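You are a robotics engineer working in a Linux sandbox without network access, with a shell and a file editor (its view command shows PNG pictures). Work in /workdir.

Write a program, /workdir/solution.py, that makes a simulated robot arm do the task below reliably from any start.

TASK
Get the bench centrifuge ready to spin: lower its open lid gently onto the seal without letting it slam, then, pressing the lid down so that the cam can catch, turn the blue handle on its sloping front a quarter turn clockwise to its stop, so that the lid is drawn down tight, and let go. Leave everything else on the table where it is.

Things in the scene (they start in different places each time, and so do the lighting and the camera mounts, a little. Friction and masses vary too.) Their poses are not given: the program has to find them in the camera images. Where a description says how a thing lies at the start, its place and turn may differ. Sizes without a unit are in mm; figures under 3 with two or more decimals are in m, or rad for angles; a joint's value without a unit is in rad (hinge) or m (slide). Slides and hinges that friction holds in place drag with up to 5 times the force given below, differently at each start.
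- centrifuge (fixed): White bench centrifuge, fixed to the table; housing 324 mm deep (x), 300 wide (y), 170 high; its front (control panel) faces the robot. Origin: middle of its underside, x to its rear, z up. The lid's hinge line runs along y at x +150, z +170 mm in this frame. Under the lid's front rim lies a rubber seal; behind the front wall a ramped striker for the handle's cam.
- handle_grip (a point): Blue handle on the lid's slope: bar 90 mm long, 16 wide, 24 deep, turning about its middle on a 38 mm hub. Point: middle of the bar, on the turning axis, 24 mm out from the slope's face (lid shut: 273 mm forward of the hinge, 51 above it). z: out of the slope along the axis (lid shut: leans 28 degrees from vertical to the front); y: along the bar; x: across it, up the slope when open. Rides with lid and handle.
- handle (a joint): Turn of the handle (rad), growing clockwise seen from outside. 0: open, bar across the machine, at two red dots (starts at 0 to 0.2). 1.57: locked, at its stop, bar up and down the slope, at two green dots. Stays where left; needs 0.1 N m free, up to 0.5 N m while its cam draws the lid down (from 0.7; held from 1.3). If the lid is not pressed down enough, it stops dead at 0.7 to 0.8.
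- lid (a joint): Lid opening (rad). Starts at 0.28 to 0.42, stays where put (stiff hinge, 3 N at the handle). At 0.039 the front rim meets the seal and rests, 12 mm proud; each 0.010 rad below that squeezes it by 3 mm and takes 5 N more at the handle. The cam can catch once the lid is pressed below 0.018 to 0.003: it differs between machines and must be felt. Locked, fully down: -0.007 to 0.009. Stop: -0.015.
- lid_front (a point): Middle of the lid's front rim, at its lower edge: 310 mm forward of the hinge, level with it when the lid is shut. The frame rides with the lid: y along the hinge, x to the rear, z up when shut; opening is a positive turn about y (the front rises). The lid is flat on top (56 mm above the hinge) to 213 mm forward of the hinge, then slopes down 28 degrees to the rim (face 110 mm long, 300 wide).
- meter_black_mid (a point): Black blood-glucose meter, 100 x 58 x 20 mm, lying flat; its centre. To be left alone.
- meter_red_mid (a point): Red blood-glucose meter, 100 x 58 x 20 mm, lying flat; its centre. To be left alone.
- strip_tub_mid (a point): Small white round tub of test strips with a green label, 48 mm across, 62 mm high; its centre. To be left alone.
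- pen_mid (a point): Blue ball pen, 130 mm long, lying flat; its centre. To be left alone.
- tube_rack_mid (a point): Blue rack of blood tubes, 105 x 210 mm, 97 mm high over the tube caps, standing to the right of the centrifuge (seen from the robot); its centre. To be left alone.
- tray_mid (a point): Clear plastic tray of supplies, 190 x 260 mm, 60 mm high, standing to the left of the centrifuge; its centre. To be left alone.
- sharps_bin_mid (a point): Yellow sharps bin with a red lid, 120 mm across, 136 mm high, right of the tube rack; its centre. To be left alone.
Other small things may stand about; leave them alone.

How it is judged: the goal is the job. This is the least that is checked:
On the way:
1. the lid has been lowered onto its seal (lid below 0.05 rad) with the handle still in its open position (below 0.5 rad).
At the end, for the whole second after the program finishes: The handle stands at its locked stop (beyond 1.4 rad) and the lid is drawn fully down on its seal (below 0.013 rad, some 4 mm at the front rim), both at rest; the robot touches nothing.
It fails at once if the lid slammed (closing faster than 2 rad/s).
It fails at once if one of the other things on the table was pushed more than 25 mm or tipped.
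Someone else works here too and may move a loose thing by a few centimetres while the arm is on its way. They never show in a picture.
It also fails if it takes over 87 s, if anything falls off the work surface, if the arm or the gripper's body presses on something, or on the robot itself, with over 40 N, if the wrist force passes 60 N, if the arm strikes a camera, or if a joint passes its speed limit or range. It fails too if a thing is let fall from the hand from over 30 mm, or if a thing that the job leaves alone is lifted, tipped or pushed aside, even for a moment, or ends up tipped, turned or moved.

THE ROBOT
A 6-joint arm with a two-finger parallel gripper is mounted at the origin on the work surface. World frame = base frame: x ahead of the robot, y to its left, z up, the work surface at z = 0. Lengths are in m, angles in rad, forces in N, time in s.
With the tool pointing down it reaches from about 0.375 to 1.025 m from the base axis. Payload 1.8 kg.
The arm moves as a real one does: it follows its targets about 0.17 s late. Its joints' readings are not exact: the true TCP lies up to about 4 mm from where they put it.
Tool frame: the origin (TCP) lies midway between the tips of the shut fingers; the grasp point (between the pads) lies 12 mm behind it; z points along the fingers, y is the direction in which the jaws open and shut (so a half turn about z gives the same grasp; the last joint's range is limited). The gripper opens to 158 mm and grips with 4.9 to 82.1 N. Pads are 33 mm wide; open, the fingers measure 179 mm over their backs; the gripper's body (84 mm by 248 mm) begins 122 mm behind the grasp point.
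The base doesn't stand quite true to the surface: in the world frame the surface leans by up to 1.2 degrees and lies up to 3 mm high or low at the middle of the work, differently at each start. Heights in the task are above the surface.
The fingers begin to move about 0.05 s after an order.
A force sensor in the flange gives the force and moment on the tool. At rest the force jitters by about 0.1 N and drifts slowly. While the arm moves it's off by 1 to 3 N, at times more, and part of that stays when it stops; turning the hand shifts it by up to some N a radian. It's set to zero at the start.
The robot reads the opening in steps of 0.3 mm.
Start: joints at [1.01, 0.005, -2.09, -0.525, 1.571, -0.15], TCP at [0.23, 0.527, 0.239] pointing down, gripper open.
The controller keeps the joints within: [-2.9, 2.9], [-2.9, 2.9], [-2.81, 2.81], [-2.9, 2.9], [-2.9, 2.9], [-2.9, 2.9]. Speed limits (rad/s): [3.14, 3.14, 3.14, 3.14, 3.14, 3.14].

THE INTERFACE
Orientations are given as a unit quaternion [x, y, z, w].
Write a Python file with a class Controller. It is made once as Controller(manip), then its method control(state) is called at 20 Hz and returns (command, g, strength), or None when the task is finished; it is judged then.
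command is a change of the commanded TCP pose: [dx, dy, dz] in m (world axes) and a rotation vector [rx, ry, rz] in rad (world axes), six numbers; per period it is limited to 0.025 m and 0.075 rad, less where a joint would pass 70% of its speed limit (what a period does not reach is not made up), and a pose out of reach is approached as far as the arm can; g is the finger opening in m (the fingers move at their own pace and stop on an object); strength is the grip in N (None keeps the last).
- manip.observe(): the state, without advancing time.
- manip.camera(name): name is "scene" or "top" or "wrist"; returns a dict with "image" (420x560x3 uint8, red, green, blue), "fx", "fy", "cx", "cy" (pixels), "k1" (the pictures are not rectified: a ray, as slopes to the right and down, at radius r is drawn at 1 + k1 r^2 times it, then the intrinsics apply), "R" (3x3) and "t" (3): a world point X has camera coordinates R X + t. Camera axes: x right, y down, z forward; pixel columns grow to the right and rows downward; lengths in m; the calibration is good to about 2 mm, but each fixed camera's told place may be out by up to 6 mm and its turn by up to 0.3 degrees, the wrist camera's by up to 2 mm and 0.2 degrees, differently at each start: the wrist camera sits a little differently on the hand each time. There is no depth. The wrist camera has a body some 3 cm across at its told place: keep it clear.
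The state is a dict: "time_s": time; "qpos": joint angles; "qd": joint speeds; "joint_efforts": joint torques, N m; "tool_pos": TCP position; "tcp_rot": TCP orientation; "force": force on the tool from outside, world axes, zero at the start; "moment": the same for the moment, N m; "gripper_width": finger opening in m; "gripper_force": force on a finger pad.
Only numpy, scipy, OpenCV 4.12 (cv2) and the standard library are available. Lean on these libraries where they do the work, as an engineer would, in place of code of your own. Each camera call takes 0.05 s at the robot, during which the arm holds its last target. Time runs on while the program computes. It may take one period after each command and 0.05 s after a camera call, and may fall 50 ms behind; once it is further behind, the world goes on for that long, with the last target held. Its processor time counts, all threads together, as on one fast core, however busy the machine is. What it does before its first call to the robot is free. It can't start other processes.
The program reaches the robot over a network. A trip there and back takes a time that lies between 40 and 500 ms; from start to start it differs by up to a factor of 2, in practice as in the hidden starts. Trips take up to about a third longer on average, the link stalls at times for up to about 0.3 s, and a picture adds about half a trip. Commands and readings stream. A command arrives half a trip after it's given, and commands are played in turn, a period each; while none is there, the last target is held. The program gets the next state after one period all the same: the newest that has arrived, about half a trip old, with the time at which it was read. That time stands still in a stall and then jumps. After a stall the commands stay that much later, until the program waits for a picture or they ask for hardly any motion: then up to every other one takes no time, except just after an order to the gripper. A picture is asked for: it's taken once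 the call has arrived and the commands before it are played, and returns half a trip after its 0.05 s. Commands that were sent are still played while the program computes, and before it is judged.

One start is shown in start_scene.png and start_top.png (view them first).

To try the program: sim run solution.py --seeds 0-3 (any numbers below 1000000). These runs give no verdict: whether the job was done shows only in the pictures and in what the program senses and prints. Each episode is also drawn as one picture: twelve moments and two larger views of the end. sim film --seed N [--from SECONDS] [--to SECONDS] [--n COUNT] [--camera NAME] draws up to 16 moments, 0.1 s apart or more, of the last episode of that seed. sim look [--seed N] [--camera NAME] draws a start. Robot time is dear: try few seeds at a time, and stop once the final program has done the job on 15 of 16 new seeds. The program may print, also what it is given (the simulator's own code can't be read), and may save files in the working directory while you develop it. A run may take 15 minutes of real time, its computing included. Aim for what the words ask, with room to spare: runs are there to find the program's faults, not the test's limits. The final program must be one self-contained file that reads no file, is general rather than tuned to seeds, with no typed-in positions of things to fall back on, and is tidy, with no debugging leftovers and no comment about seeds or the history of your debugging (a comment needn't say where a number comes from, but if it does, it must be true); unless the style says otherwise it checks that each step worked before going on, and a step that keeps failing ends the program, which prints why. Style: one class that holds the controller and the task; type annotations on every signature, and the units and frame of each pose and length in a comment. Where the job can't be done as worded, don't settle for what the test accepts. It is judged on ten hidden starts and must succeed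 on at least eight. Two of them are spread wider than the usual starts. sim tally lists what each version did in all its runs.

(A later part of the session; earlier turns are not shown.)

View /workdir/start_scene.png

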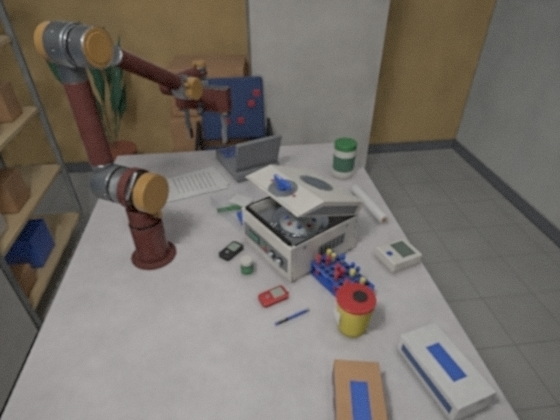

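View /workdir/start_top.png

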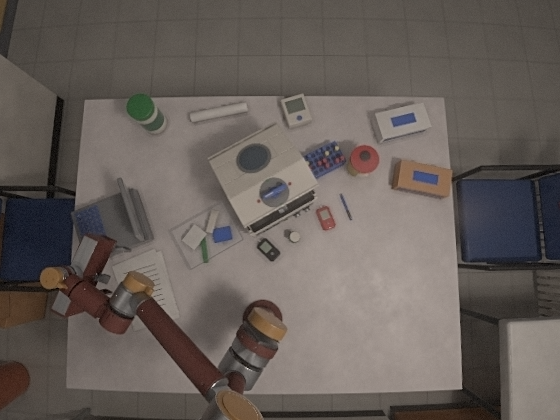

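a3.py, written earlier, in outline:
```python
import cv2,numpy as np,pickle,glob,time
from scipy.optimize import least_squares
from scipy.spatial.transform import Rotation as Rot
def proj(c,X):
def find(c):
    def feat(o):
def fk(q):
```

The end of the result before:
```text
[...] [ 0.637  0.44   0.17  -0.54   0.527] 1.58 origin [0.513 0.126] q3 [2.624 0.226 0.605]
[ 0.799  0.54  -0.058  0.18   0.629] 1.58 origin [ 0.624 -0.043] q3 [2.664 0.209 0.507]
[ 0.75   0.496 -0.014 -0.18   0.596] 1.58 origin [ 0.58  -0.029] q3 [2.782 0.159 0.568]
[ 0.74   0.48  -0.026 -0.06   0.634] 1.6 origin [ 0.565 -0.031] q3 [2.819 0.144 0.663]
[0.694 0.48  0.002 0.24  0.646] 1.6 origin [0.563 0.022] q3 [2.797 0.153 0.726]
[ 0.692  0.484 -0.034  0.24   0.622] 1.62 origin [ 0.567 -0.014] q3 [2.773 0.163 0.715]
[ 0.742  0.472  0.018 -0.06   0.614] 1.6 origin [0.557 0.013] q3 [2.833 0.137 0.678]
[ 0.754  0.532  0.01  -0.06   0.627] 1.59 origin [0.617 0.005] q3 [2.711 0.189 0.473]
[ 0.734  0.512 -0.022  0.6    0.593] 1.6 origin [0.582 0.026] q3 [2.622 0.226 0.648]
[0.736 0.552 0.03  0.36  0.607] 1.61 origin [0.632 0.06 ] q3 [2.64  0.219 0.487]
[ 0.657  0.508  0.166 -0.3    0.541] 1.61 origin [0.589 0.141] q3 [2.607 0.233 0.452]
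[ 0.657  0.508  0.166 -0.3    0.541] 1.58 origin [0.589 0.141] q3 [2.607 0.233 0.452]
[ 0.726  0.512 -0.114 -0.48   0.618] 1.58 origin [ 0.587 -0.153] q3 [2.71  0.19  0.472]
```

```bash
cd /workdir; cat > a4.py <<'E'
from a3 import *
def worst(o,yaw,al):
    H=Rot.from_euler('z',yaw); S=H*Rot.from_euler('y',-np.radians(28))
    p=np.r_[o,.17]+H.apply([.15-.2617,0,.0298])+S.apply([0,0,.018])
    out=[]
    for ph in np.linspace(0,np.pi/2,7):
        R=S*Rot.from_euler('z',np.pi/2-ph)*Rot.from_euler('y',al)*Rot.from_euler('x',np.pi)
        out.append(q3(p,R.apply([0,0,1]))[0])
    return max(out)
for x in (.52,.55,.58,.62):
  for y,yaw in ((0,0),(0,.2),(0,.4),(0.05,.6),(0.1,.2),(0,-.2),(-.1,-.2),(0,-.5)):
    print(x,y,yaw,np.array([worst((x,y),yaw,np.radians(a)) for a in (-20,-10,0,10,15,20,25,30,35)]))
E
python3 a4.py
```

```text
0.52 0 0 [3.142 3.056 2.896 2.899 2.89  2.876 2.856 2.831 2.802]
0.52 0 0.2 [3.142 2.998 2.86  2.918 2.935 2.943 2.943 2.935 2.922]
0.52 0 0.4 [2.98  2.89  2.785 2.888 2.931 2.964 2.986 2.993 2.986]
0.52 0.05 0.6 [2.89  2.82  2.733 2.853 2.906 2.951 2.984 3.001 2.996]
0.52 0.1 0.2 [3.142 3.035 2.881 2.885 2.876 2.862 2.844 2.821 2.793]
0.52 0 -0.2 [3.142 3.033 2.884 2.837 2.806 2.77  2.73  2.685 2.635]
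0.52 -0.1 -0.2 [3.142 3.035 2.882 2.88  2.87  2.854 2.833 2.808 2.779]
0.52 0 -0.5 [3.033 2.925 2.786 2.681 2.624 2.562 2.496 2.427 2.354]
0.55 0 0 [3.081 2.988 2.848 2.844 2.834 2.819 2.799 2.776 2.749]
0.55 0 0.2 [3.085 2.957 2.818 2.865 2.877 2.881 2.878 2.87  2.856]
0.55 0 0.4 [2.967 2.861 2.748 2.84  2.875 2.901 2.916 2.92  2.912]
0.55 0.05 0.6 [2.873 2.789 2.692 2.805 2.851 2.888 2.914 2.925 2.921]
0.55 0.1 0.2 [3.052 2.967 2.831 2.831 2.822 2.809 2.791 2.77  2.745]
0.55 0 -0.2 [3.05  2.961 2.831 2.783 2.753 2.719 2.681 2.638 2.59 ]
0.55 -0.1 -0.2 [3.049 2.965 2.832 2.822 2.81  2.792 2.771 2.747 2.718]
0.55 0 -0.5 [2.955 2.863 2.733 2.631 2.575 2.515 2.45  2.381 2.308]
0.58 0 0 [2.984 2.915 2.791 2.784 2.773 2.758 2.739 2.716 2.691]
0.58 0 0.2 [2.984 2.895 2.766 2.804 2.813 2.815 2.812 2.802 2.789]
0.58 0 0.4 [2.914 2.814 2.7   2.783 2.813 2.834 2.845 2.847 2.84 ]
0.58 0.05 0.6 [2.83  2.743 2.643 2.748 2.789 2.821 2.842 2.851 2.848]
0.58 0.1 0.2 [2.962 2.896 2.773 2.771 2.763 2.75  2.734 2.714 2.691]
0.58 0 -0.2 [2.962 2.891 2.772 2.725 2.695 2.663 2.626 2.585 2.539]
0.58 -0.1 -0.2 [2.96  2.893 2.773 2.759 2.746 2.728 2.707 2.682 2.654]
0.58 0 -0.5 [2.881 2.797 2.675 2.577 2.522 2.463 2.399 2.331 2.258]
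0.62 0 0 [2.874 2.818 2.707 2.698 2.687 2.672 2.653 2.632 2.608]
0.62 0 0.2 [2.872 2.804 2.686 2.718 2.724 2.725 2.721 2.711 2.698]
0.62 0 0.4 [2.821 2.736 2.626 2.699 2.724 2.742 2.751 2.752 2.745]
0.62 0.05 0.6 [2.75  2.668 2.569 2.664 2.701 2.729 2.747 2.755 2.752]
0.62 0.1 0.2 [2.856 2.8   2.689 2.687 2.679 2.668 2.652 2.634 2.612]
0.62 0 -0.2 [2.856 2.796 2.688 2.642 2.614 2.582 2.547 2.509 2.465]
0.62 -0.1 -0.2 [2.853 2.797 2.689 2.672 2.657 2.639 2.618 2.594 2.566]
0.62 0 -0.5 [2.785 2.708 2.593 2.498 2.445 2.388 2.325 2.258 2.185]
```

```bash
cd /workdir; cat > a5.py <<'E'
from a3 import *
def worst(o,yaw,al,be):
    H=Rot.from_euler('z',yaw); S=H*Rot.from_euler('y',-np.radians(28))
    p=np.r_[o,.17]+H.apply([.15-.2617,0,.0298])+S.apply([0,0,.018])
    out=[]
    for ph in np.linspace(0,np.pi/2,7):
        R=S*Rot.from_euler('z',np.pi/2-ph)*Rot.from_euler('y',al)*Rot.from_euler('x',np.pi+be)
        out.append(q3(p,R.apply([0,0,1]))[0])
    return max(out)
for x in (.50,.53,.56,.59):
  for y,yaw in ((0,0),(0,.2),(0.05,.6),(0,-.2)):
    print(x,y,yaw,np.array([worst((x,y),yaw,np.radians(a),np.radians(a)) for a in (0,3,6,9,12,15,18)]),np.array([worst((x,y),yaw,np.radians(a*1.5),np.radians(a)) for a in (3,6,9,12,15)]))
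P,L=pickle.load(open('d/e0.pkl','rb'))
s=L[-1];print(q3(s['tool_pos'],Rot.from_quat(s['tcp_rot']).apply([0,0,1])),s['qpos'])
c0=np.array([.5074,-.1139,.2958]);y=np.array([0.0539,0.1114,0.0015]);y/=np.linalg.norm(y);u=np.array([0.0842,-0.0406,0.0124]);u/=np.linalg.norm(u);n=np.cross(u,y)
rows=[]
for h in (0,.008,.012,.036):
    row=[]
    for i in (3,4,5,6):
        c=P[i][1];g=np.arange(-.07,.07,.0004);A,B=np.meshgrid(-g,-g)
        m=proj(c,c0+h*n+A.reshape(-1,1)*y+B.reshape(-1,1)*u).reshape(*A.shape,2).astype('f4')
        o=cv2.remap(c['image'][...,::-1].copy(),m,None,cv2.INTER_CUBIC);cv2.circle(o,(175,175),48,(0,255,255),1);row.append(o)
    rows.append(np.hstack(row))
cv2.imwrite('m.png',np.vstack(rows))
E
python3 a5.py
```

View /workdir/m.png

```text
0.5 0 0 [2.92  2.881 2.839 2.793 2.746 2.696 2.645] [2.883 2.839 2.79  2.735 2.676]
0.5 0 0.2 [2.878 2.86  2.837 2.81  2.778 2.742 2.704] [2.87  2.853 2.827 2.794 2.755]
0.5 0.05 0.6 [2.753 2.764 2.77  2.77  2.766 2.756 2.742] [2.782 2.803 2.815 2.819 2.813]
0.5 0 -0.2 [2.914 2.877 2.837 2.795 2.751 2.706 2.661] [2.854 2.792 2.728 2.663 2.598]
0.53 0 0 [2.881 2.839 2.795 2.748 2.7   2.649 2.597] [2.84  2.794 2.743 2.688 2.629]
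0.53 0 0.2 [2.847 2.824 2.797 2.766 2.732 2.695 2.655] [2.832 2.81  2.781 2.746 2.705]
0.53 0.05 0.6 [2.72  2.727 2.729 2.726 2.719 2.707 2.691] [2.744 2.76  2.769 2.769 2.761]
0.53 0 -0.2 [2.868 2.834 2.796 2.756 2.713 2.669 2.625] [2.812 2.751 2.688 2.623 2.558]
0.56 0 0 [2.829 2.787 2.743 2.696 2.648 2.597 2.544] [2.787 2.741 2.69  2.635 2.576]
0.56 0 0.2 [2.802 2.776 2.747 2.715 2.68  2.642 2.602] [2.783 2.758 2.727 2.692 2.651]
0.56 0.05 0.6 [2.677 2.68  2.679 2.674 2.665 2.652 2.636] [2.697 2.709 2.714 2.712 2.704]
0.56 0 -0.2 [2.812 2.781 2.746 2.708 2.667 2.624 2.58 ] [2.76  2.702 2.64  2.576 2.511]
0.59 0 0 [2.771 2.729 2.685 2.639 2.591 2.54  2.488] [2.729 2.683 2.633 2.578 2.52 ]
0.59 0 0.2 [2.747 2.72  2.69  2.658 2.622 2.585 2.544] [2.726 2.7   2.669 2.633 2.592]
0.59 0.05 0.6 [2.626 2.627 2.624 2.617 2.607 2.594 2.576] [2.642 2.652 2.655 2.652 2.642]
0.59 0 -0.2 [2.752 2.723 2.69  2.654 2.614 2.573 2.53 ] [2.702 2.647 2.587 2.523 2.458]
(np.float64(2.416131648375233), np.float64(0.3116564455975741), np.float64(1.3229843632537608)) [-0.504 -0.875 -2.415 -0.365  1.801 -2.032]
```

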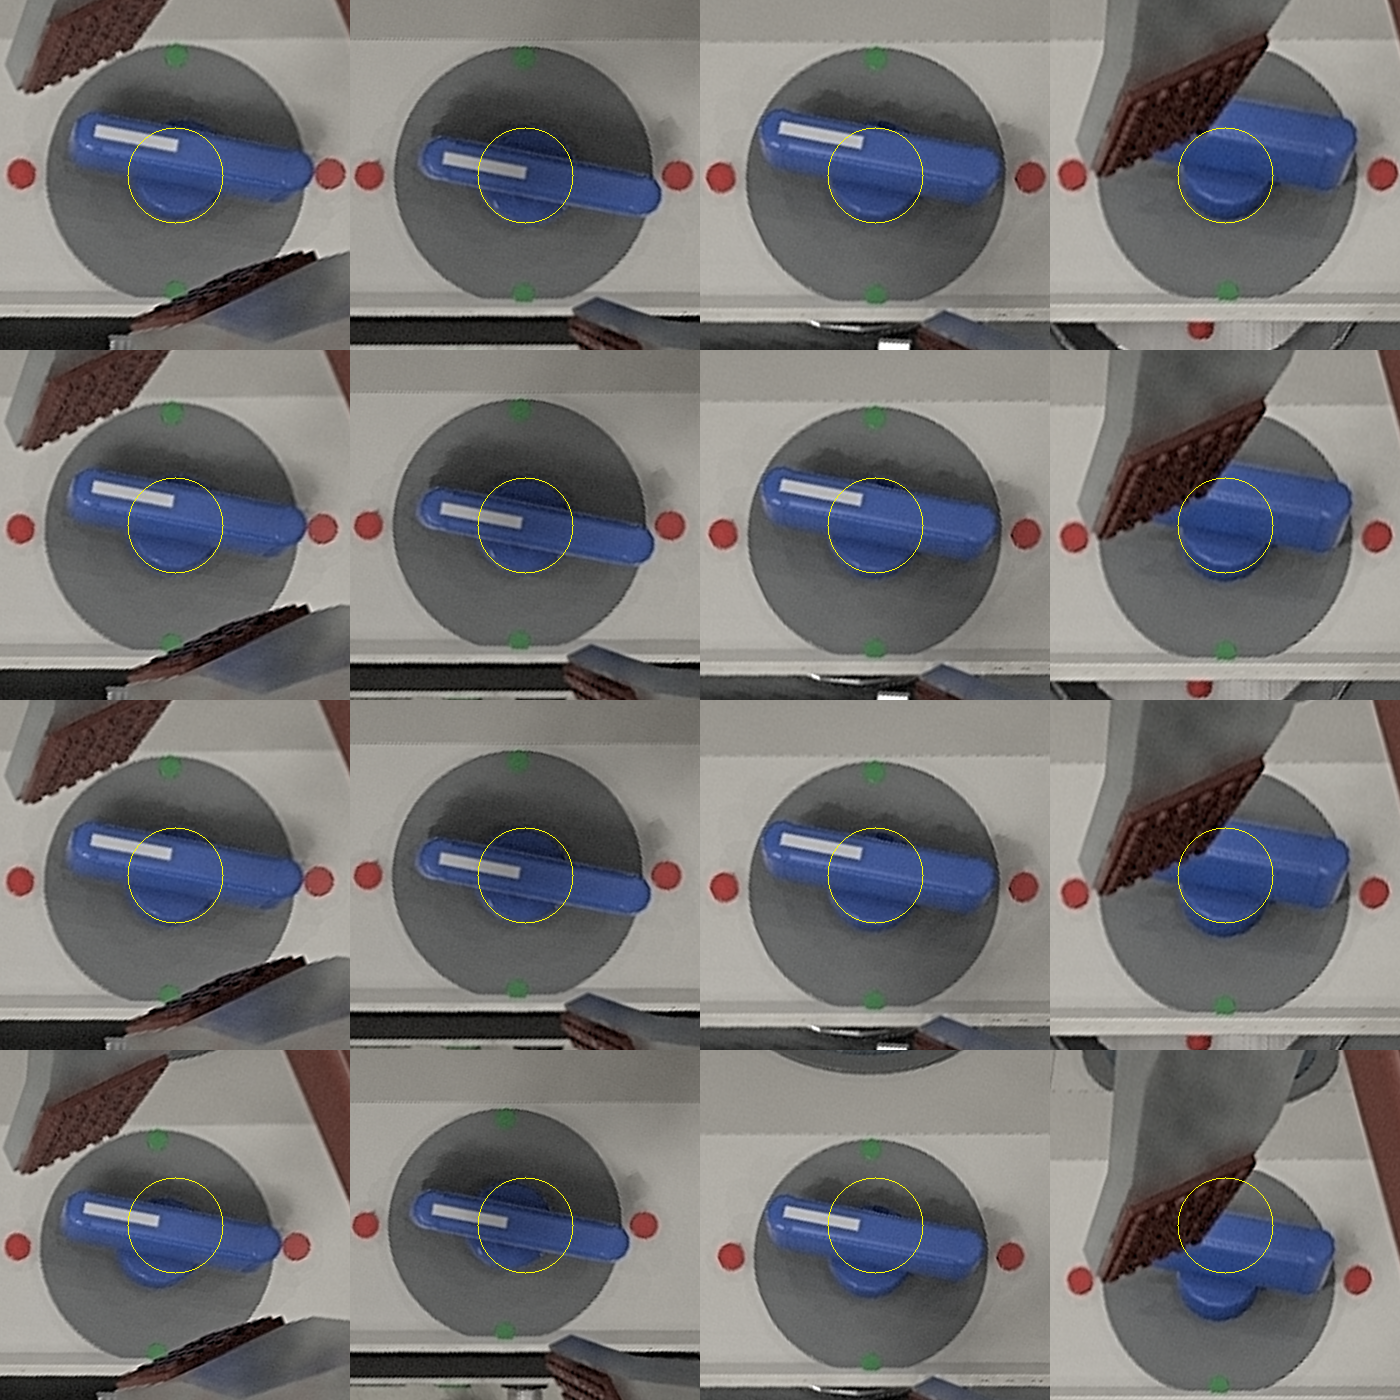

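```bash
cd /workdir; cat > solution.py <<'E'
"""Shut the centrifuge's lid and lock its handle.

The top camera finds the dial roughly and the wrist camera measures it. The hand then grips the
handle's bar, takes the lid down its arc, presses it into the seal by force and turns the handle to
its stop, giving way all the while to forces that the hinge and the handle's axis would have to take.

Units: m, rad, s, N, N m. Frames:
  world  the robot's base frame.
  hinge  origin in the middle of the hinge line, x to the machine's rear, y along the hinge, z up.
  dial   rides with the lid; origin where the handle's axis meets the slope's face, x up the slope,
         y along the hinge, z out of the slope.
  tool   origin at the TCP, z along the fingers, y along the jaws' travel.
"""
from collections import deque
from itertools import combinations
from typing import Any, Generator

import cv2
import numpy as np
from scipy.optimize import least_squares
from scipy.spatial.transform import Rotation

Pose = tuple[np.ndarray, Rotation]  # position (m) and orientation, world frame
Order = tuple[np.ndarray, float, float]  # pose change (m, rad; world), opening (m), grip (N)
Steps = Generator[Order, None, Any]  # a part of the task: yields one order per period

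PERIOD = 0.05  # s

# The machine.
HINGE_HEIGHT = 0.170  # m above the table
SLOPE = np.radians(28.0)  # rad, the dial's lean with the lid shut
DIAL = np.array([-0.2617, 0.0, 0.0298])  # m, dial origin in the hinge frame, lid shut
RED_DOTS = np.array([[0.0, 0.062, 0.001], [0.0, -0.062, 0.001]])  # m, dial frame
GREEN_DOTS = np.array([[0.047, 0.0, 0.001], [-0.047, 0.0, 0.001]])  # m, dial frame
BAR_HEIGHT = 0.026  # m along the dial's z: middle of the gripped part of the bar
LID_AJAR = 0.35  # rad, middle of the range the lid starts in
LID_SEAL = 0.039  # rad, the rim meets the seal
SEAL_RATE = 500.0  # N at the handle per rad of squeeze
HANDLE_STOP = np.pi / 2  # rad

# The arm; lengths in m, fitted to its joint and TCP readings.
SHOULDER_HEIGHT, UPPER_ARM, FOREARM = 0.304, 0.452, 0.423
WRIST_SIDE, WRIST_LINK, HAND_LENGTH = 0.086, 0.200, 0.305
ELBOW_COMFORT = 2.72  # rad; the joint's range ends at 2.81

# The way of working.
TRAVEL_HEIGHT = 0.44  # m, world z of the TCP: clear of everything on the table
TIP_DEPTH = 0.009  # m that the fingertips reach past BAR_HEIGHT
WIDE, AJAR = 0.150, 0.050  # m, finger openings for looking and for passing over the bar
LIGHT_GRIP, FIRM_GRIP = 10.0, 70.0  # N
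GIVE = 0.00015  # m/s of yielding per N of sideways force
GIVE_DEADBAND = 1.0  # N
SQUEEZES = (20.0, 24.0, 28.0)  # N on the seal, try by try; 18 N takes the lid down to 0.003 rad
FORCE_LIMIT = 50.0  # N
STALL_TORQUE = 1.0  # N m


class Controller:
    """The task, written as generators that yield one order per control period."""

    def __init__(self, manip: Any) -> None:
        self.manip = manip
        self.state: dict[str, Any] = {}
        self.target: Pose = (np.zeros(3), Rotation.identity())  # commanded TCP pose
        self.opening, self.strength = WIDE, LIGHT_GRIP  # m, N
        self.hinge: Pose = (np.zeros(3), Rotation.identity())
        self.lid, self.handle = LID_AJAR, 0.0  # rad, as seen or, while gripped, as commanded
        self.lean = 0.0  # rad, of the hand from the handle's axis, both along and across the bar
        self.shift = np.zeros(3)  # m, dial frame: how far the hand has given way
        self.drag = 0.0  # N at the handle that the hinge's friction takes
        self.free_states: list[dict[str, Any]] = []  # readings taken while nothing is touched
        self.bias = np.zeros((6, 10))  # sensor offset, linear in the tool's rotation matrix
        self.wrenches: deque[np.ndarray] = deque(maxlen=4)  # latest loads (N, N m; world axes)
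        self.steps = self._task()

    def control(self, state: dict[str, Any]) -> Order | None:
        self.state = state
        self.wrenches.append(self._raw_wrench(state) - self.bias @ self._bias_terms(state))
        return next(self.steps, None)

    # ------------------------------------------------------------------ the task

    def _task(self) -> Steps:
        try:
            yield from self._survey()
            yield from self._grip()
            yield from self._lower_lid()
            yield from self._lock()
            yield from self._let_go()
        except RuntimeError as reason:
            print(f"Stopped: {reason}")
            yield from self._let_go()

    def _survey(self) -> Steps:
        """Find the machine, and learn the force sensor's offset on the way."""
        self._locate_roughly()
        self.target = self._tool_pose()
        position, rotation = self.target
        yield from self._move((np.r_[position[:2], TRAVEL_HEIGHT], rotation), speed=0.3)
        yield from self._settle()
        self.target = self._tool_pose()
        views = []
        for turn, tilt in ((HANDLE_STOP, 0.3), (0.0, 0.0)):
            yield from self._move(self._view_pose(turn, tilt), speed=0.3, record=True)
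            yield from self._settle(record=True)
            picture = self.manip.camera("wrist")
            views.append((picture, *self._find_dots(picture)))
            self._fit_machine(views)
        self.handle = self._read_handle(picture)
        self.lean = self._choose_lean()

    def _grip(self) -> Steps:
        self.opening = AJAR
        yield from self._move(self._grip_pose(back=0.04), record=True)
        yield from self._settle(record=True)
        self._fit_bias()
        yield from self._move(self._grip_pose(), speed=0.04)
        yield from self._settle()
        self.bias[:, -1] += self._wrench()
        self.opening, self.strength = 0.0, LIGHT_GRIP
        for _ in range(40):
            yield from self._follow()
        self.strength = FIRM_GRIP
        for _ in range(20):
            yield from self._follow()

    def _lower_lid(self) -> Steps:
        pushes = []
        speed = 0.0
        while self.lid > LID_SEAL + 0.03:
            speed = min(speed + 0.005, 0.06)
            self.lid -= speed * PERIOD
            yield from self._follow()
            pushes.append(self._push())
        self.drag = float(np.median(pushes[-30:]))

    def _lock(self) -> Steps:
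        while self._push() < self.drag + SQUEEZES[0] - 3:
            self.lid -= 0.015 * PERIOD
            yield from self._follow()
        for _ in range(20):
            yield from self._follow()
        self.bias[3:, -1] += 0
        t0 = self._torque()
        while self.handle < HANDLE_STOP + 0.1 and self._torque() - t0 < STALL_TORQUE:
            self.handle += (0.25 if self.handle < 1.45 else 0.1) * PERIOD
            yield from self._follow()
        for _ in range(10):
            yield from self._follow()
        for _ in range(10):
            self.handle -= 0.004
            yield from self._follow()
        for _ in range(60):
            if self._push() > 5:
                self.lid += 0.01 * PERIOD
            yield from self._follow()

    def _let_go(self) -> Steps:
        self.opening = AJAR
        yield from self._hold(0.8)
        yield from self._move(self._grip_pose(back=0.06), speed=0.1)
        self.opening = WIDE
        yield from self._move(self._view_pose(HANDLE_STOP, 0.0))
        yield from self._settle()
        picture = self.manip.camera("wrist")
        print(self._read_handle(picture))

    # ------------------------------------------------------------------ motion

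    def _order(self, pose: Pose) -> Order:
        """The order that takes the commanded TCP pose to the given one."""
        change = np.r_[pose[0] - self.target[0], (pose[1] * self.target[1].inv()).as_rotvec()]
        self.target = pose
        return change, self.opening, self.strength

    def _move(self, goal: Pose, speed: float = 0.15, record: bool = False) -> Steps:
        """Move in a straight line, smoothly, at up to speed (m/s) and 1 rad/s."""
        position, rotation = self.target
        line, turn = goal[0] - position, (goal[1] * rotation.inv()).as_rotvec()
        duration = 1.5 * max(np.linalg.norm(line) / speed, np.linalg.norm(turn), 0.2)
        for u in np.linspace(0.0, 1.0, int(duration / PERIOD) + 1)[1:]:
            s = u * u * (3.0 - 2.0 * u)
            yield self._order((position + s * line, Rotation.from_rotvec(s * turn) * rotation))
            if record:
                self.free_states.append(self.state)

    def _hold(self, duration: float) -> Steps:
        for _ in range(round(duration / PERIOD)):
            yield self._order(self.target)

    def _settle(self, record: bool = False) -> Steps:
        """Wait until the arm has caught up with its orders and stands still."""
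        yield from self._hold(0.4)
        still = 0
        for _ in range(40):
            yield self._order(self.target)
            if record:
                self.free_states.append(self.state)
            still = still + 1 if np.abs(self.state["qd"]).max() < 0.015 else 0
            if still >= 4:
                return

    def _follow(self) -> Steps:
        """One period with the bar in hand: go to the lid and handle angles, giving way sideways."""
        force, tangent = self._wrench()[:3], self._lid_tangent()
        if np.linalg.norm(force) > FORCE_LIMIT:
            raise RuntimeError("the force on the hand is too high")
        sideways = force - (force @ tangent) * tangent
        size = np.linalg.norm(sideways)
        if size > GIVE_DEADBAND:
            step = GIVE * PERIOD * (1.0 - GIVE_DEADBAND / size) * sideways
            self.shift += self._dial_pose()[1].inv().apply(step)
        yield self._order(self._grip_pose())

    # ------------------------------------------------------------------ geometry

    def _tool_pose(self) -> Pose:
        return np.array(self.state["tool_pos"]), Rotation.from_quat(self.state["tcp_rot"])

    @staticmethod
    def _dial_at(hinge: Pose, lid: float) -> Pose:
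        rotation = hinge[1] * Rotation.from_euler("y", lid)
        return hinge[0] + rotation.apply(DIAL), rotation * Rotation.from_euler("y", -SLOPE)

    def _dial_pose(self) -> Pose:
        return self._dial_at(self.hinge, self.lid)

    @staticmethod
    def _hand_on(dial: Pose, handle: float, lean: float) -> Pose:
        """TCP pose that holds the bar. The lean is up the slope when the handle is half turned."""
        rotation = dial[1] * Rotation.from_euler("ZYX", [np.pi / 2 - handle, lean, np.pi + lean])
        return dial[0] + dial[1].apply([0, 0, BAR_HEIGHT]) + rotation.apply([0, 0, TIP_DEPTH]), rotation

    def _grip_pose(self, back: float = 0.0) -> Pose:
        """TCP pose on the bar as it stands now, or drawn back (m) along the handle's axis."""
        dial = self._dial_pose()
        position, rotation = self._hand_on(dial, self.handle, self.lean)
        return position + dial[1].apply(self.shift + [0.0, 0.0, back]), rotation

    def _view_pose(self, turn: float, tilt: float) -> Pose:
        """TCP pose with the dial in the wrist picture, turned as for that handle angle (rad) and
        tilted (rad) from the vertical toward the machine's front."""
        rotation = self.hinge[1] * Rotation.from_euler("YZX", [-tilt - 0.1, np.pi / 2 - turn, np.pi])
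        return self._dial_pose()[0] - rotation.apply([0.02, -0.015, 0.12]), rotation

    def _lid_tangent(self) -> np.ndarray:
        """World direction in which the handle moves as the lid opens."""
        position, rotation = self._dial_pose()
        radius = position + rotation.apply([0, 0, BAR_HEIGHT]) - self.hinge[0]
        tangent = np.cross(rotation.apply([0, 1, 0]), radius)
        return tangent / np.linalg.norm(tangent)

    @staticmethod
    def _elbow_bend(tcp: Pose) -> float:
        """How far (rad) the elbow folds to reach a TCP pose."""
        fingers = tcp[1].apply([0, 0, 1])
        wrist = tcp[0] - HAND_LENGTH * fingers
        reach = np.sqrt(wrist[:2] @ wrist[:2] - WRIST_SIDE**2)
        heading = np.arctan2(wrist[1], wrist[0]) - np.arctan2(WRIST_SIDE, reach)
        pitch = np.arctan2(fingers[:2] @ [np.cos(heading), np.sin(heading)], -fingers[2])
        span = np.hypot(reach - WRIST_LINK * np.cos(pitch),
                        wrist[2] - WRIST_LINK * np.sin(pitch) - SHOULDER_HEIGHT)
        cosine = (span**2 - UPPER_ARM**2 - FOREARM**2) / (2 * UPPER_ARM * FOREARM)
        return float(np.arccos(np.clip(cosine, -1.0, 1.0)))

    def _choose_lean(self) -> float:
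        """The least lean (rad) that keeps the elbow off its limit when the machine stands near."""
        shut = self._dial_at(self.hinge, -0.01)
        for lean in np.radians(np.arange(0.0, 15.1, 1.5)):
            bend = max(self._elbow_bend(self._hand_on(shut, handle, lean))
                       for handle in np.linspace(0.0, HANDLE_STOP, 5))
            if bend < ELBOW_COMFORT:
                break
        return float(lean)

    # ------------------------------------------------------------------ force sensing

    @staticmethod
    def _raw_wrench(state: dict[str, Any]) -> np.ndarray:
        return np.r_[state["force"], state["moment"]]

    @staticmethod
    def _bias_terms(state: dict[str, Any]) -> np.ndarray:
        return np.r_[Rotation.from_quat(state["tcp_rot"]).as_matrix().ravel(), 1.0]

    def _fit_bias(self) -> None:
        """Fit the sensor's offset, which changes as the hand turns, to the free readings."""
        terms = np.array([self._bias_terms(state) for state in self.free_states])
        wrenches = np.array([self._raw_wrench(state) for state in self.free_states])
        ridge = 0.05 * np.eye(terms.shape[1])
        self.bias = np.linalg.solve(terms.T @ terms + ridge, terms.T @ wrenches).T

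    def _wrench(self) -> np.ndarray:
        return np.mean(self.wrenches, axis=0)

    def _push(self) -> float:
        """Force (N) with which the hand pushes the lid shut."""
        return float(self._wrench()[:3] @ self._lid_tangent())

    def _torque(self) -> float:
        """Torque (N m) with which the hand turns the handle clockwise."""
        return float(self._wrench()[3:] @ self._dial_pose()[1].apply([0, 0, 1]))

    # ------------------------------------------------------------------ vision

    @staticmethod
    def _intrinsics(picture: dict[str, Any]) -> tuple[np.ndarray, np.ndarray]:
        matrix = np.array([[picture["fx"], 0, picture["cx"]], [0, picture["fy"], picture["cy"]], [0, 0, 1]])
        return matrix, np.array([picture["k1"], 0.0, 0.0, 0.0])

    def _project(self, picture: dict[str, Any], points: np.ndarray) -> np.ndarray:
        """Pixels of world points (m)."""
        local = points @ np.transpose(picture["R"]) + picture["t"]
        return cv2.projectPoints(local, np.zeros(3), np.zeros(3), *self._intrinsics(picture))[0][:, 0]

    def _on_plane(self, picture: dict[str, Any], pixels: np.ndarray, plane: Pose) -> np.ndarray:
        """Where the pixels' rays meet a frame's xy plane (m, in that frame)."""
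        slopes = cv2.undistortPoints(np.reshape(pixels, (-1, 1, 2)).astype(float), *self._intrinsics(picture))
        rays = plane[1].inv().apply(np.c_[slopes[:, 0], np.ones(len(slopes))] @ picture["R"])
        eye = plane[1].inv().apply(-np.transpose(picture["R"]) @ picture["t"] - plane[0])
        return eye - rays * (eye[2] / rays[:, 2:])

    @staticmethod
    def _tint(picture: dict[str, Any], channel: int) -> np.ndarray:
        """How far one colour channel outweighs the other two, whatever the brightness."""
        image = cv2.GaussianBlur(picture["image"].astype(np.float32), (0, 0), 0.7)
        others = np.delete(image, channel, axis=2).max(axis=2)
        return (image[..., channel] - others) / (image.sum(axis=2) + 30.0)

    def _spots(self, picture: dict[str, Any], channel: int, size: float, least: float) -> np.ndarray:
        """Centres (pixels) of round spots of a colour, about size pixels across."""
        width = 2 * int(size) + 1
        contrast = cv2.morphologyEx(self._tint(picture, channel), cv2.MORPH_TOPHAT, np.ones((width, width), np.uint8))
        peak = cv2.dilate(contrast, np.ones((width, width), np.uint8))
        mask = (contrast > 0.5 * peak) & (peak > least)
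        _, _, stats, centres = cv2.connectedComponentsWithStats(mask.astype(np.uint8))
        sides, areas = stats[:, 2:4], stats[:, 4]
        keep = (sides.max(axis=1) < 1.3 * size + 3) & (areas > 0.25 * size**2) & (areas > 0.5 * sides.prod(axis=1))
        return centres[keep]

    def _find_red_pair(self, picture: dict[str, Any], plane: Pose, distance: float) -> np.ndarray:
        """Pixels of the left and the right red dot: two red spots the right way apart on a plane
        about distance (m) from the camera, with the blue handle between them and white lid beside."""
        spots = self._spots(picture, 0, 0.012 * picture["fx"] / distance, 0.04)
        if len(spots) < 2:
            raise RuntimeError("the dial's red dots are not in the picture")
        places = self._on_plane(picture, spots, plane)
        blue = cv2.dilate(self._tint(picture, 2), np.ones((3, 3), np.uint8))
        grey = cv2.cvtColor(picture["image"], cv2.COLOR_RGB2GRAY).astype(np.float32)
        best, best_score = None, 0.0
        for pair in combinations(np.argsort(-places[:, 1]), 2):
            left, right = places[list(pair)]
            spacing = np.linalg.norm(left - right)
            if abs(spacing / (2 * RED_DOTS[0, 1]) - 1.0) > 0.15:
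                continue
            along = (left - right) / spacing
            frame = np.array([np.cross(along, [0, 0, 1]), along, [0, 0, 1]])
            bar = [[0, y, 0.025] for y in np.linspace(-0.03, 0.03, 7)]
            lid = [[x, y, 0] for x in (-0.025, 0, 0.025) for y in (-0.11, -0.085, 0.085, 0.11)]
            disc = [[x, y, 0] for x in (-0.033, 0.033) for y in (-0.02, 0.02)]
            levels = []
            for image, points in ((blue, bar), (grey, lid), (grey, disc)):
                world = plane[0] + plane[1].apply((left + right) / 2 + np.array(points) @ frame)
                pixels = self._project(picture, world).astype(np.float32)
                levels.append(np.median(cv2.remap(image, pixels[None], None, cv2.INTER_LINEAR)))
            score = levels[0] * (levels[1] - levels[2]) / (levels[1] + 1.0)
            if levels[0] > 0.06 and score > best_score:
                best, best_score = list(pair), score
        if best is None:
            raise RuntimeError("no blue handle between two red dots is in the picture")
        return spots[best]

    def _locate_roughly(self) -> None:
        """Place the machine from the top picture, taking the lid as half way through its range."""
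        picture = self.manip.camera("top")
        height = self._dial_at((np.array([0, 0, HINGE_HEIGHT]), Rotation.identity()), LID_AJAR)[0][2]
        plane = (np.array([0.0, 0.0, height]), Rotation.identity())
        eye = -np.transpose(picture["R"]) @ picture["t"]
        left, right = self._on_plane(picture, self._find_red_pair(picture, plane, eye[2] - height), plane)
        rotation = Rotation.from_euler("z", np.arctan2(right[0] - left[0], left[1] - right[1]))
        dial_from_hinge = self._dial_at((np.zeros(3), rotation), LID_AJAR)[0]
        self.hinge = (plane[0] + (left + right) / 2 - dial_from_hinge, rotation)

    def _find_dots(self, picture: dict[str, Any]) -> tuple[np.ndarray, np.ndarray]:
        """The dots that a wrist picture shows: their places (m, dial frame) and their pixels."""
        dial = self._dial_pose()
        distance = (picture["R"] @ dial[0] + picture["t"])[2]
        reds = self._find_red_pair(picture, dial, distance)
        points, pixels = list(RED_DOTS), list(reds)
        greens = self._spots(picture, 1, 0.009 * picture["fx"] / distance, 0.04)
        if len(greens):
            left, right = self._on_plane(picture, reds, dial)
            up_slope = np.cross(left - right, [0, 0, 1]) / (2 * RED_DOTS[0, 1])
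            places = self._on_plane(picture, greens, dial)
            for dot in GREEN_DOTS:
                misses = np.linalg.norm(places - (left + right) / 2 - dot[0] * up_slope, axis=1)
                if misses.min() < 0.005:
                    points.append(dot)
                    pixels.append(greens[misses.argmin()])
        return np.array(points), np.array(pixels)

    def _fit_machine(self, views: list[tuple[dict[str, Any], np.ndarray, np.ndarray]]) -> None:
        """Fit the hinge's pose and the lid's angle to the dots, allowing for a table that is not
        quite true and a wrist camera that sits a little off its told place."""
        def hinge_of(x: np.ndarray) -> Pose:
            return x[:3], Rotation.from_euler("ZYX", x[3:6])

        def residuals(x: np.ndarray) -> np.ndarray:
            position, rotation = self._dial_at(hinge_of(x), x[6])
            misses = [[(x[2] - HINGE_HEIGHT) / 0.004], x[4:6] / 0.012, x[7:10] / 0.0015]
            for picture, points, pixels in views:
                world = position + rotation.apply(points) + x[7:10] @ picture["R"]
                misses.append((self._project(picture, world) - pixels).ravel() / 0.5)
            return np.concatenate(misses)

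        start = np.r_[self.hinge[0], self.hinge[1].as_euler("ZYX"), self.lid, np.zeros(3)]
        fit = least_squares(residuals, start, x_scale=0.01, loss="soft_l1")
        self.fit = fit
        self.hinge, self.lid = hinge_of(fit.x), float(fit.x[6])

    def _read_handle(self, picture: dict[str, Any]) -> float:
        """The handle's angle (rad), from the long axis of the blue bar in a wrist picture."""
        position, rotation = self._dial_pose()
        rows, columns = np.nonzero(self._tint(picture, 2) > 0.08)
        plane = (position + rotation.apply([0, 0, BAR_HEIGHT]), rotation)
        places = self._on_plane(picture, np.c_[columns, rows], plane)[:, :2]
        radii = np.linalg.norm(places, axis=1)
        ends = places[(radii > 0.026) & (radii < 0.055)]
        x, y = cv2.fitLine(ends.astype(np.float32), cv2.DIST_L2, 0, 0.01, 0.01)[:2, 0]
        return float((np.arctan2(x, y) + np.pi / 4) % np.pi - np.pi / 4)
E
cat > devtail.py <<'E'

import pickle, sys, os
_Base = Controller
class Controller(_Base):
    def __init__(s, m):
        s.log=[]; s.pics=[]
        class M:
            def camera(_, n):
                c=m.camera(n); s.pics.append((n,c,s.state)); return c
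            def observe(_): return m.observe()
        super().__init__(M())
        s.name=os.urandom(3).hex()
    def phase(s):
        g=s.steps; n=[]
        while g is not None and hasattr(g,'gi_code'): n.append(g.gi_code.co_name); g=g.gi_yieldfrom
        return '/'.join(n[1:])
    def control(s, st):
        try: r=super().control(st)
        except Exception:
            s.save(); raise
        s.log.append(dict(st=st,ph=s.phase(),lid=s.lid,handle=s.handle,shift=s.shift.copy(),w=s._wrench(),push=s._push(),tq=s._torque(),tp=s.target[0].copy(),tr=s.target[1].as_quat(),dial=s._dial_pose()[1].as_quat(),dp=s._dial_pose()[0],drag=s.drag))
        if r is None: s.save()
        return r
    def save(s):
        print('LOG',s.name,'hinge',s.hinge[0].round(3),s.hinge[1].as_euler('ZYX').round(3),'lean',round(np.degrees(s.lean),1),'drag',round(s.drag,1),'q3',round(min(l['st']['qpos'][2] for l in s.log),3) if s.log else 0,'maxF',round(max(np.linalg.norm(l['w'][:3]) for l in s.log),1) if s.log else 0)
        pickle.dump((s.log,s.pics),open('/workdir/d/r_%s.pkl'%s.name,'wb'))
E
cat > t1.py <<'E'
import solution as S, pickle,glob,time,numpy as np
np.set_printoptions(precision=4,suppress=True,linewidth=170)
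class M:
    def camera(s,n): return s.c
m=M()
for f in sorted(glob.glob('d/top_*'))+['d/first.pkl']:
    c=pickle.load(open(f,'rb'));m.c=c.get('top',c);C=S.Controller(m);t=time.process_time()
    try: C._locate_roughly()
    except RuntimeError as e: print(f,e);continue
    t=time.process_time()-t
    print(f,C.hinge[0]-C.hinge[1].apply([.15,0,0]),C.hinge[1].as_euler('ZYX')[0].round(2),np.degrees(C._choose_lean()),round(t,2))
P,L=pickle.load(open('d/e0.pkl','rb'));V=[]
for i in (4,5,3):
    c=P[i][1];t=time.process_time();V.append((c,*C._find_dots(c)));C._fit_machine(V);print(V[-1][2].ravel(),C.fit.x,C.fit.fun,C._dial_pose()[0],C._read_handle(c),time.process_time()-t)
E
python3 t1.py
```

```text
d/top_01.pkl [ 0.7223 -0.2039  0.17  ] 0.33 0.0 0.05
d/top_02.pkl [0.5556 0.0439 0.17  ] 0.34 12.000000000000002 0.05
d/top_03.pkl [ 0.6217 -0.2425  0.17  ] 0.0 0.0 0.05
d/top_04.pkl [ 0.665 -0.23   0.17 ] 0.28 0.0 0.04
d/top_05.pkl [ 0.7083 -0.2382  0.17  ] 0.29 0.0 0.05
d/top_06.pkl [ 0.5795 -0.0307  0.17  ] -0.2 7.499999999999999 0.05
d/top_07.pkl [ 0.5655 -0.0295  0.17  ] -0.04 9.0 0.04
d/top_08.pkl [ 0.689  -0.1764  0.17  ] 0.32 0.0 0.04
d/top_09.pkl [ 0.6762 -0.196   0.17  ] 0.46 0.0 0.06
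d/top_10.pkl [ 0.6008 -0.217   0.17  ] 0.17 0.0 0.04
d/top_11.pkl [0.6163 0.0074 0.17  ] -0.04 1.5000000000000002 0.04
d/top_12.pkl [0.5813 0.0275 0.17  ] 0.61 0.0 0.03
d/top_13.pkl [0.63   0.0632 0.17  ] 0.39 0.0 0.03
d/top_14.pkl [ 0.5898 -0.0252  0.17  ] 0.23 3.0000000000000004 0.04
d/top_15.pkl [ 0.5898 -0.0252  0.17  ] 0.23 3.0000000000000004 0.04
d/first.pkl [ 0.5889 -0.1476  0.17  ] -0.44 1.5000000000000002 0.04
[317.9155 120.9789 450.662  187.6268 413.4301 101.8065 358.8125 205.375 ] [ 0.7179 -0.2148  0.1709 -0.4524  0.      0.0064  0.3712  0.      0.     -0.0001] [ 0.2336  0.      0.5339  0.0003  0.0074 -0.0853 -0.139  -0.3782  0.8714  0.2921 -0.9623  0.7594  0.2059 -0.6382] [ 0.5079 -0.1136  0.2936] 0.18516194820404053 0.09624833300000013
[316.124  120.0543 451.6438 181.226  405.6712 100.9589 360.3881 200.7015] [ 0.7197 -0.2155  0.1747 -0.4506  0.      0.0088  0.349   0.     -0.0006 -0.0018] [ 1.1704  0.      0.7294  0.0033 -0.4052 -1.1847  0.1291  0.0734  1.2715  0.3074 -0.0826  0.8569  0.4177 -0.7883 -0.24   -0.0969  0.0074 -0.3247 -0.8145  1.1981 -0.4102
 -0.8463] [ 0.5071 -0.1137  0.2922] 0.175550639629364 0.096770405
[340.032  207.624  277.1371 335.0323 356.8714 294.0429 258.338  250.5211] [ 0.7221 -0.2153  0.1762 -0.4494  0.      0.0119  0.3442 -0.0002  0.001  -0.0015] [ 1.5588  0.      0.9909 -0.1037  0.696  -1.0267  0.1977  0.1886  1.5084  0.2222  0.2462  0.7672  0.6086 -0.7304 -0.2856 -0.122  -0.2981 -0.3958 -0.9084  1.0254 -0.4639
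 -0.8135  0.2535 -0.2552  0.3082  0.4316 -0.9239 -0.102  -0.0166 -0.2159] [ 0.5087 -0.1139  0.2926] 0.16474932432174683 0.12310456100000011
```

```bash
cd /workdir; python3 - <<'E'
s=open('solution.py').read()
a=s.index("        blue = cv2.dilate(self._tint(picture, 2)")
b=s.index("        if best is None:")
s=s[:a]+'''        blueness = cv2.dilate(self._tint(picture, 2), np.ones((3, 3), np.uint8))
        whiteness = picture["image"].min(axis=2).astype(np.float32)
        bar = [[0, y, 0.025] for y in np.linspace(-0.03, 0.03, 7)]  # m, dial frame, as the next two
        lid = [[x, y, 0] for x in (-0.025, 0, 0.025) for y in (-0.11, -0.085, 0.085, 0.11)]
        disc = [[x, y, 0] for x in (-0.033, 0.033) for y in (-0.02, 0.02)]
        best, best_score = None, 0.0
        for pair in combinations(np.argsort(-places[:, 1]), 2):
            left, right = places[list(pair)]
            spacing = np.linalg.norm(left - right)
            if abs(spacing / (2 * RED_DOTS[0, 1]) - 1.0) > 0.15:
                continue
            along = (left - right) / spacing
            axes = np.array([np.cross(along, [0, 0, 1]), along, [0, 0, 1]])
            samples = []
            for image, points in ((blueness, bar), (whiteness, lid), (whiteness, disc)):
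                world = plane[0] + plane[1].apply((left + right) / 2 + np.array(points) @ axes)
                pixels = self._project(picture, world).astype(np.float32)
                samples.append(cv2.remap(image, pixels[None], None, cv2.INTER_LINEAR))
            blue, white, grey = np.median(samples[0]), np.percentile(samples[1], 25), np.median(samples[2])
            if blue > 0.06 and white - grey > best_score:
                best, best_score = list(pair), white - grey
            if DBG and blue>0.06: print('   ',round(blue,2),white,grey)
'''+s[b:]
s=s.replace('''            return x[:3], Rotation.from_euler("ZYX", x[3:6])''','''            return x[:3], Rotation.from_euler("ZX", x[3:5])''')
s=s.replace("hinge_of(x), x[6])","hinge_of(x), x[5])").replace("[[(x[2] - HINGE_HEIGHT) / 0.004], x[4:6] / 0.012, x[7:10] / 0.0015]","[[(x[2] - HINGE_HEIGHT) / 0.004, x[4] / 0.012], x[6:] / 0.0015]").replace("x[7:10] @","x[6:] @").replace('as_euler("ZYX"), self.lid','as_euler("ZYX")[[0, 2]], self.lid').replace("float(fit.x[6])","float(fit.x[5])")
open('solution.py','w').write(s)
E
sed -i '1a S.DBG=1' t1.py; python3 t1.py; sed -i '/if DBG/d' solution.py
```

```text
    0.11 154.94507 102.8291
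    0.11 120.25781 57.33252
d/top_01.pkl [ 0.7223 -0.2039  0.17  ] 0.33 0.0 0.06
    0.12 138.41064 91.83301
d/top_02.pkl [0.5556 0.0439 0.17  ] 0.34 12.000000000000002 0.05
    0.12 138.27002 80.71387
    0.09 85.0459 39.85547
    0.11 80.61328 53.1875
    0.11 80.481445 58.33252
    0.1 80.61084 22.64746
d/top_03.pkl [ 0.6217 -0.2425  0.17  ] 0.0 0.0 0.05
    0.1 149.91919 100.26367
    0.09 133.30127 46.08203
d/top_04.pkl [ 0.665 -0.23   0.17 ] 0.28 0.0 0.05
    0.13 144.96777 84.62891
    0.11 96.319824 32.493164
d/top_05.pkl [ 0.7083 -0.2382  0.17  ] 0.29 0.0 0.05
    0.09 130.12158 78.43262
d/top_06.pkl [ 0.5795 -0.0307  0.17  ] -0.2 7.499999999999999 0.06
    0.12 152.02539 72.032715
d/top_07.pkl [ 0.5655 -0.0295  0.17  ] -0.04 9.0 0.04
    0.11 135.9961 91.75195
    0.09 114.49121 52.92627
d/top_08.pkl [ 0.689  -0.1764  0.17  ] 0.32 0.0 0.04
    0.11 148.91528 100.19043
    0.08 53.00122 66.26953
    0.09 107.6272 42.226562
d/top_09.pkl [ 0.6762 -0.196   0.17  ] 0.46 0.0 0.06
    0.13 152.85205 89.609375
    0.11 104.98242 65.26709
    0.11 121.59863 80.70117
d/top_10.pkl [0.5567 0.0156 0.17  ] -0.04 9.0 0.05
    0.09 151.40405 99.36621
    0.07 83.05664 54.313965
d/top_11.pkl [0.6163 0.0074 0.17  ] -0.04 1.5000000000000002 0.04
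    0.11 156.24121 88.49658
d/top_12.pkl [0.5813 0.0275 0.17  ] 0.61 0.0 0.04
    0.1 145.91187 94.3125
d/top_13.pkl [0.63   0.0632 0.17  ] 0.39 0.0 0.04
    0.12 135.66724 76.55371
d/top_14.pkl [ 0.5898 -0.0252  0.17  ] 0.23 3.0000000000000004 0.04
    0.12 135.66724 76.55371
d/top_15.pkl [ 0.5898 -0.0252  0.17  ] 0.23 3.0000000000000004 0.04
    0.1 166.98315 101.875
d/first.pkl [ 0.5889 -0.1476  0.17  ] -0.44 1.5000000000000002 0.05
    0.17 154.59082 83.081055
[317.9155 120.9789 450.662  187.6268 413.4301 101.8065 358.8125 205.375 ] [ 0.7179 -0.2148  0.1709 -0.4524  0.0064  0.3712  0.      0.     -0.0001] [ 0.2336  0.5339  0.0003  0.0074 -0.0853 -0.139  -0.3782  0.8714  0.2921 -0.9623  0.7594  0.2059 -0.6382] [ 0.5079 -0.1136  0.2936] 0.18516194820404053 0.0976715210000001
    0.18 134.5 89.703125
[316.124  120.0543 451.6438 181.226  405.6712 100.9589 360.3881 200.7015] [ 0.7197 -0.2155  0.1747 -0.4506  0.0088  0.349   0.     -0.0006 -0.0018] [ 1.1704  0.7294  0.0033 -0.4052 -1.1847  0.1291  0.0734  1.2715  0.3074 -0.0826  0.8569  0.4177 -0.7883 -0.24   -0.0969  0.0074 -0.3247 -0.8145  1.1981 -0.4102 -0.8463] [ 0.5071 -0.1137  0.2922] 0.175550639629364 0.09906103799999988
    0.17 53.140137 101.25195
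Traceback (most recent call last):
  File "/workdir/t1.py", line 15, in <module>
    c=P[i][1];t=time.process_time();V.append((c,*C._find_dots(c)));C._fit_machine(V);print(V[-1][2].ravel(),C.fit.x,C.fit.fun,C._dial_pose()[0],C._read_handle(c),time.process_time()-t)
                                                 ~~~~~~~~~~~~^^^
  File "/workdir/solution.py", line 389, in _find_dots
    reds = self._find_red_pair(picture, dial, distance)
  File "/workdir/solution.py", line 371, in _find_red_pair
    raise RuntimeError("no blue handle between two red dots is in the picture")
RuntimeError: no blue handle between two red dots is in the picture
```

```bash
cd /workdir; python3 - <<'E'
s=open('solution.py').read()
a=s.index("        blueness = cv2.dilate(self._tint(picture, 2)")
b=s.index("        if best is None:")
s=s[:a]+'''        blueness = cv2.dilate(self._tint(picture, 2), np.ones((3, 3), np.uint8))
        image = picture["image"].astype(np.float32)
        colourfulness = np.ptp(image, axis=2) / (image.sum(axis=2) + 30.0)
        bar = [[0, y, 0.025] for y in np.linspace(-0.03, 0.03, 7)]  # m, dial frame, as the next two
        disc = [[x, y, 0] for x in (-0.036, 0.036) for y in (-0.04, -0.02, 0.02, 0.04)]
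        lid = [[x, y, 0] for x in (-0.03, 0.03) for y in (-0.1, -0.07, 0.07, 0.1)]
        best, best_score = None, 0.0
        for pair in combinations(np.argsort(-places[:, 1]), 2):
            left, right = places[list(pair)]
            spacing = np.linalg.norm(left - right)
            if abs(spacing / (2 * RED_DOTS[0, 1]) - 1.0) > 0.15:
                continue
            along = (left - right) / spacing
            axes = np.array([np.cross(along, [0, 0, 1]), along, [0, 0, 1]])
            levels = []
            for layer, points in ((blueness, bar), (colourfulness, disc), (image.min(axis=2), lid)):
                world = plane[0] + plane[1].apply((left + right) / 2 + np.array(points) @ axes)
                pixels = self._project(picture, world).astype(np.float32)
                levels.append(cv2.remap(layer, pixels[None], None, cv2.INTER_LINEAR).mean())
            blue, colour, white = levels
            score = blue * white / (colour + 0.03)
            if blue > 0.05 and score > best_score:
                best, best_score = list(pair), score
            if DBG and blue>0.05: print('   ',round(blue,2),round(colour,3),round(white),round(score))
'''+s[b:]
open('solution.py','w').write(s)
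E
python3 t1.py; sed -i '/if DBG/d' solution.py
```

```text
    0.11 0.027 157 308
    0.07 0.087 119 72
d/top_01.pkl [ 0.6167 -0.0106  0.17  ] 0.25 0.0 0.26
    0.11 0.031 152 267
d/top_02.pkl [0.5556 0.0439 0.17  ] 0.34 12.000000000000002 0.25
    0.11 0.036 142 242
    0.08 0.099 98 60
    0.08 0.061 100 86
    0.09 0.058 79 85
    0.08 0.08 81 55
d/top_03.pkl [ 0.5973 -0.0109  0.17  ] -0.17 4.5 0.24
    0.09 0.033 151 213
    0.06 0.071 108 68
d/top_04.pkl [ 0.5904 -0.0252  0.17  ] 0.11 6.000000000000001 0.13
    0.12 0.024 148 331
    0.08 0.095 111 74
d/top_05.pkl [ 0.6225 -0.0432  0.17  ] 0.16 0.0 0.23
    0.08 0.034 132 162
d/top_06.pkl [ 0.5795 -0.0307  0.17  ] -0.2 7.499999999999999 0.34
    0.11 0.022 153 334
d/top_07.pkl [ 0.5655 -0.0295  0.17  ] -0.04 9.0 0.14
    0.1 0.028 139 249
    0.07 0.083 86 50
d/top_08.pkl [0.5596 0.0213 0.17  ] 0.25 10.5 0.13
    0.1 0.045 153 198
    0.08 0.082 87 65
    0.06 0.074 98 61
d/top_09.pkl [ 0.5663 -0.0119  0.17  ] 0.25 9.0 0.38
    0.12 0.03 155 301
    0.08 0.1 101 66
    0.1 0.068 112 115
d/top_10.pkl [0.5567 0.0156 0.17  ] -0.04 9.0 0.18
    0.09 0.03 154 223
    0.06 0.082 86 46
d/top_11.pkl [0.6163 0.0074 0.17  ] -0.04 1.5000000000000002 0.13
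    0.11 0.022 158 328
d/top_12.pkl [0.5813 0.0275 0.17  ] 0.61 0.0 0.09
    0.1 0.026 150 254
d/top_13.pkl [0.63   0.0632 0.17  ] 0.39 0.0 0.08
    0.11 0.027 137 265
d/top_14.pkl [ 0.5898 -0.0252  0.17  ] 0.23 3.0000000000000004 0.13
    0.11 0.027 137 265
d/top_15.pkl [ 0.5898 -0.0252  0.17  ] 0.23 3.0000000000000004 0.13
    0.1 0.026 168 310
d/first.pkl [ 0.5889 -0.1476  0.17  ] -0.44 1.5000000000000002 0.2
    0.17 0.008 154 672
[317.9155 120.9789 450.662  187.6268 413.4301 101.8065 358.8125 205.375 ] [ 0.7179 -0.2148  0.1709 -0.4524  0.0064  0.3712  0.      0.     -0.0001] [ 0.2336  0.5339  0.0003  0.0074 -0.0853 -0.139  -0.3782  0.8714  0.2921 -0.9623  0.7594  0.2059 -0.6382] [ 0.5079 -0.1136  0.2936] 0.18516194820404053 0.11594160799999997
    0.18 0.008 155 717
[316.124  120.0543 451.6438 181.226  405.6712 100.9589 360.3881 200.7015] [ 0.7197 -0.2155  0.1747 -0.4506  0.0088  0.349   0.     -0.0006 -0.0018] [ 1.1704  0.7294  0.0033 -0.4052 -1.1847  0.1291  0.0734  1.2715  0.3074 -0.0826  0.8569  0.4177 -0.7883 -0.24   -0.0969  0.0074 -0.3247 -0.8145  1.1981 -0.4102 -0.8463] [ 0.5071 -0.1137  0.2922] 0.175550639629364 0.12888438900000043
    0.18 0.022 151 512
[340.032  207.624  277.1371 335.0323 356.8714 294.0429 258.338  250.5211] [ 0.7221 -0.2153  0.1762 -0.4494  0.0119  0.3442 -0.0002  0.001  -0.0015] [ 1.5588  0.9909 -0.1037  0.696  -1.0267  0.1977  0.1886  1.5084  0.2222  0.2462  0.7672  0.6086 -0.7304 -0.2856 -0.122  -0.2981 -0.3958 -0.9084  1.0254 -0.4639 -0.8135
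  0.2535 -0.2552  0.3082  0.4316 -0.9239 -0.102  -0.0166 -0.2159] [ 0.5087 -0.1139  0.2926] 0.16474932432174683 0.15577376500000018
```

```bash
cd /workdir; python3 - <<'E'
s=open('solution.py').read()
s=s.replace("(image.min(axis=2), lid)","(whiteness, lid)").replace("        bar = [[0, y","        whiteness = image.min(axis=2)\n        bar = [[0, y").replace("if blue > 0.05","if blue > 0.04")
open('solution.py','w').write(s)
E
cat > show.py <<'E'
import pickle,sys,numpy as np
from scipy.spatial.transform import Rotation as Rot
np.set_printoptions(precision=1,suppress=True,linewidth=220,floatmode='fixed',sign=' ')
L,P=pickle.load(open('d/r_%s.pkl'%sys.argv[1],'rb'));step=int(sys.argv[2]);t0=float(sys.argv[3]) if len(sys.argv)>3 else 0;t1=float(sys.argv[4]) if len(sys.argv)>4 else 99
for l in L[::step]:
    s=l['st']
    if not t0<s['time_s']<t1: continue
    D=Rot.from_quat(l['dial']).inv()
    print('%5.1f %-16s lid%6.3f h%5.2f push%5.1f tq%5.2f'%(s['time_s'],l['ph'][:16],l['lid'],l['handle'],l['push'],l['tq']),'F',D.apply(l['w'][:3]),'M',D.apply(l['w'][3:]),'sh',l['shift']*1e3,'e',D.apply(s['tool_pos']-l['tp'])*1e3,D.apply((Rot.from_quat(s['tcp_rot'])*Rot.from_quat(l['tr']).inv()).as_rotvec())*100,'w%5.1f g%3.0f'%(s['gripper_width']*1e3,s['gripper_force']))
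E
cat solution.py devtail.py > dev.py; sim run dev.py --seeds 0,4
```

```text
seed 0: ran (44.55 s, 0.22 s of it while the program computed)
  peaks (forces smoothed over 0.04 s; joint_speed as a share of its limit): {'wrist_N': 23.42, 'joint_speed': 0.55}
  printed:
    1.5758190155029297
    LOG 3cd589 hinge [ 0.719 -0.215  0.173] [-0.45   0.     0.007] lean 3.0 drag 1.0 q3 -2.74 maxF 22.6
seed 4: stopped at 39.86 s: the force at the wrist passed 60 N (39.86 s, 0.24 s of it while the program computed)
  peaks (forces smoothed over 0.04 s; joint_speed as a share of its limit): {'wrist_N': 63.48, 'joint_speed': 0.3}
seed 0 drawn, picture: /workdir/pics/film_33_0.png
seed 4 drawn, picture: /workdir/pics/film_33_4.png
2 run
```

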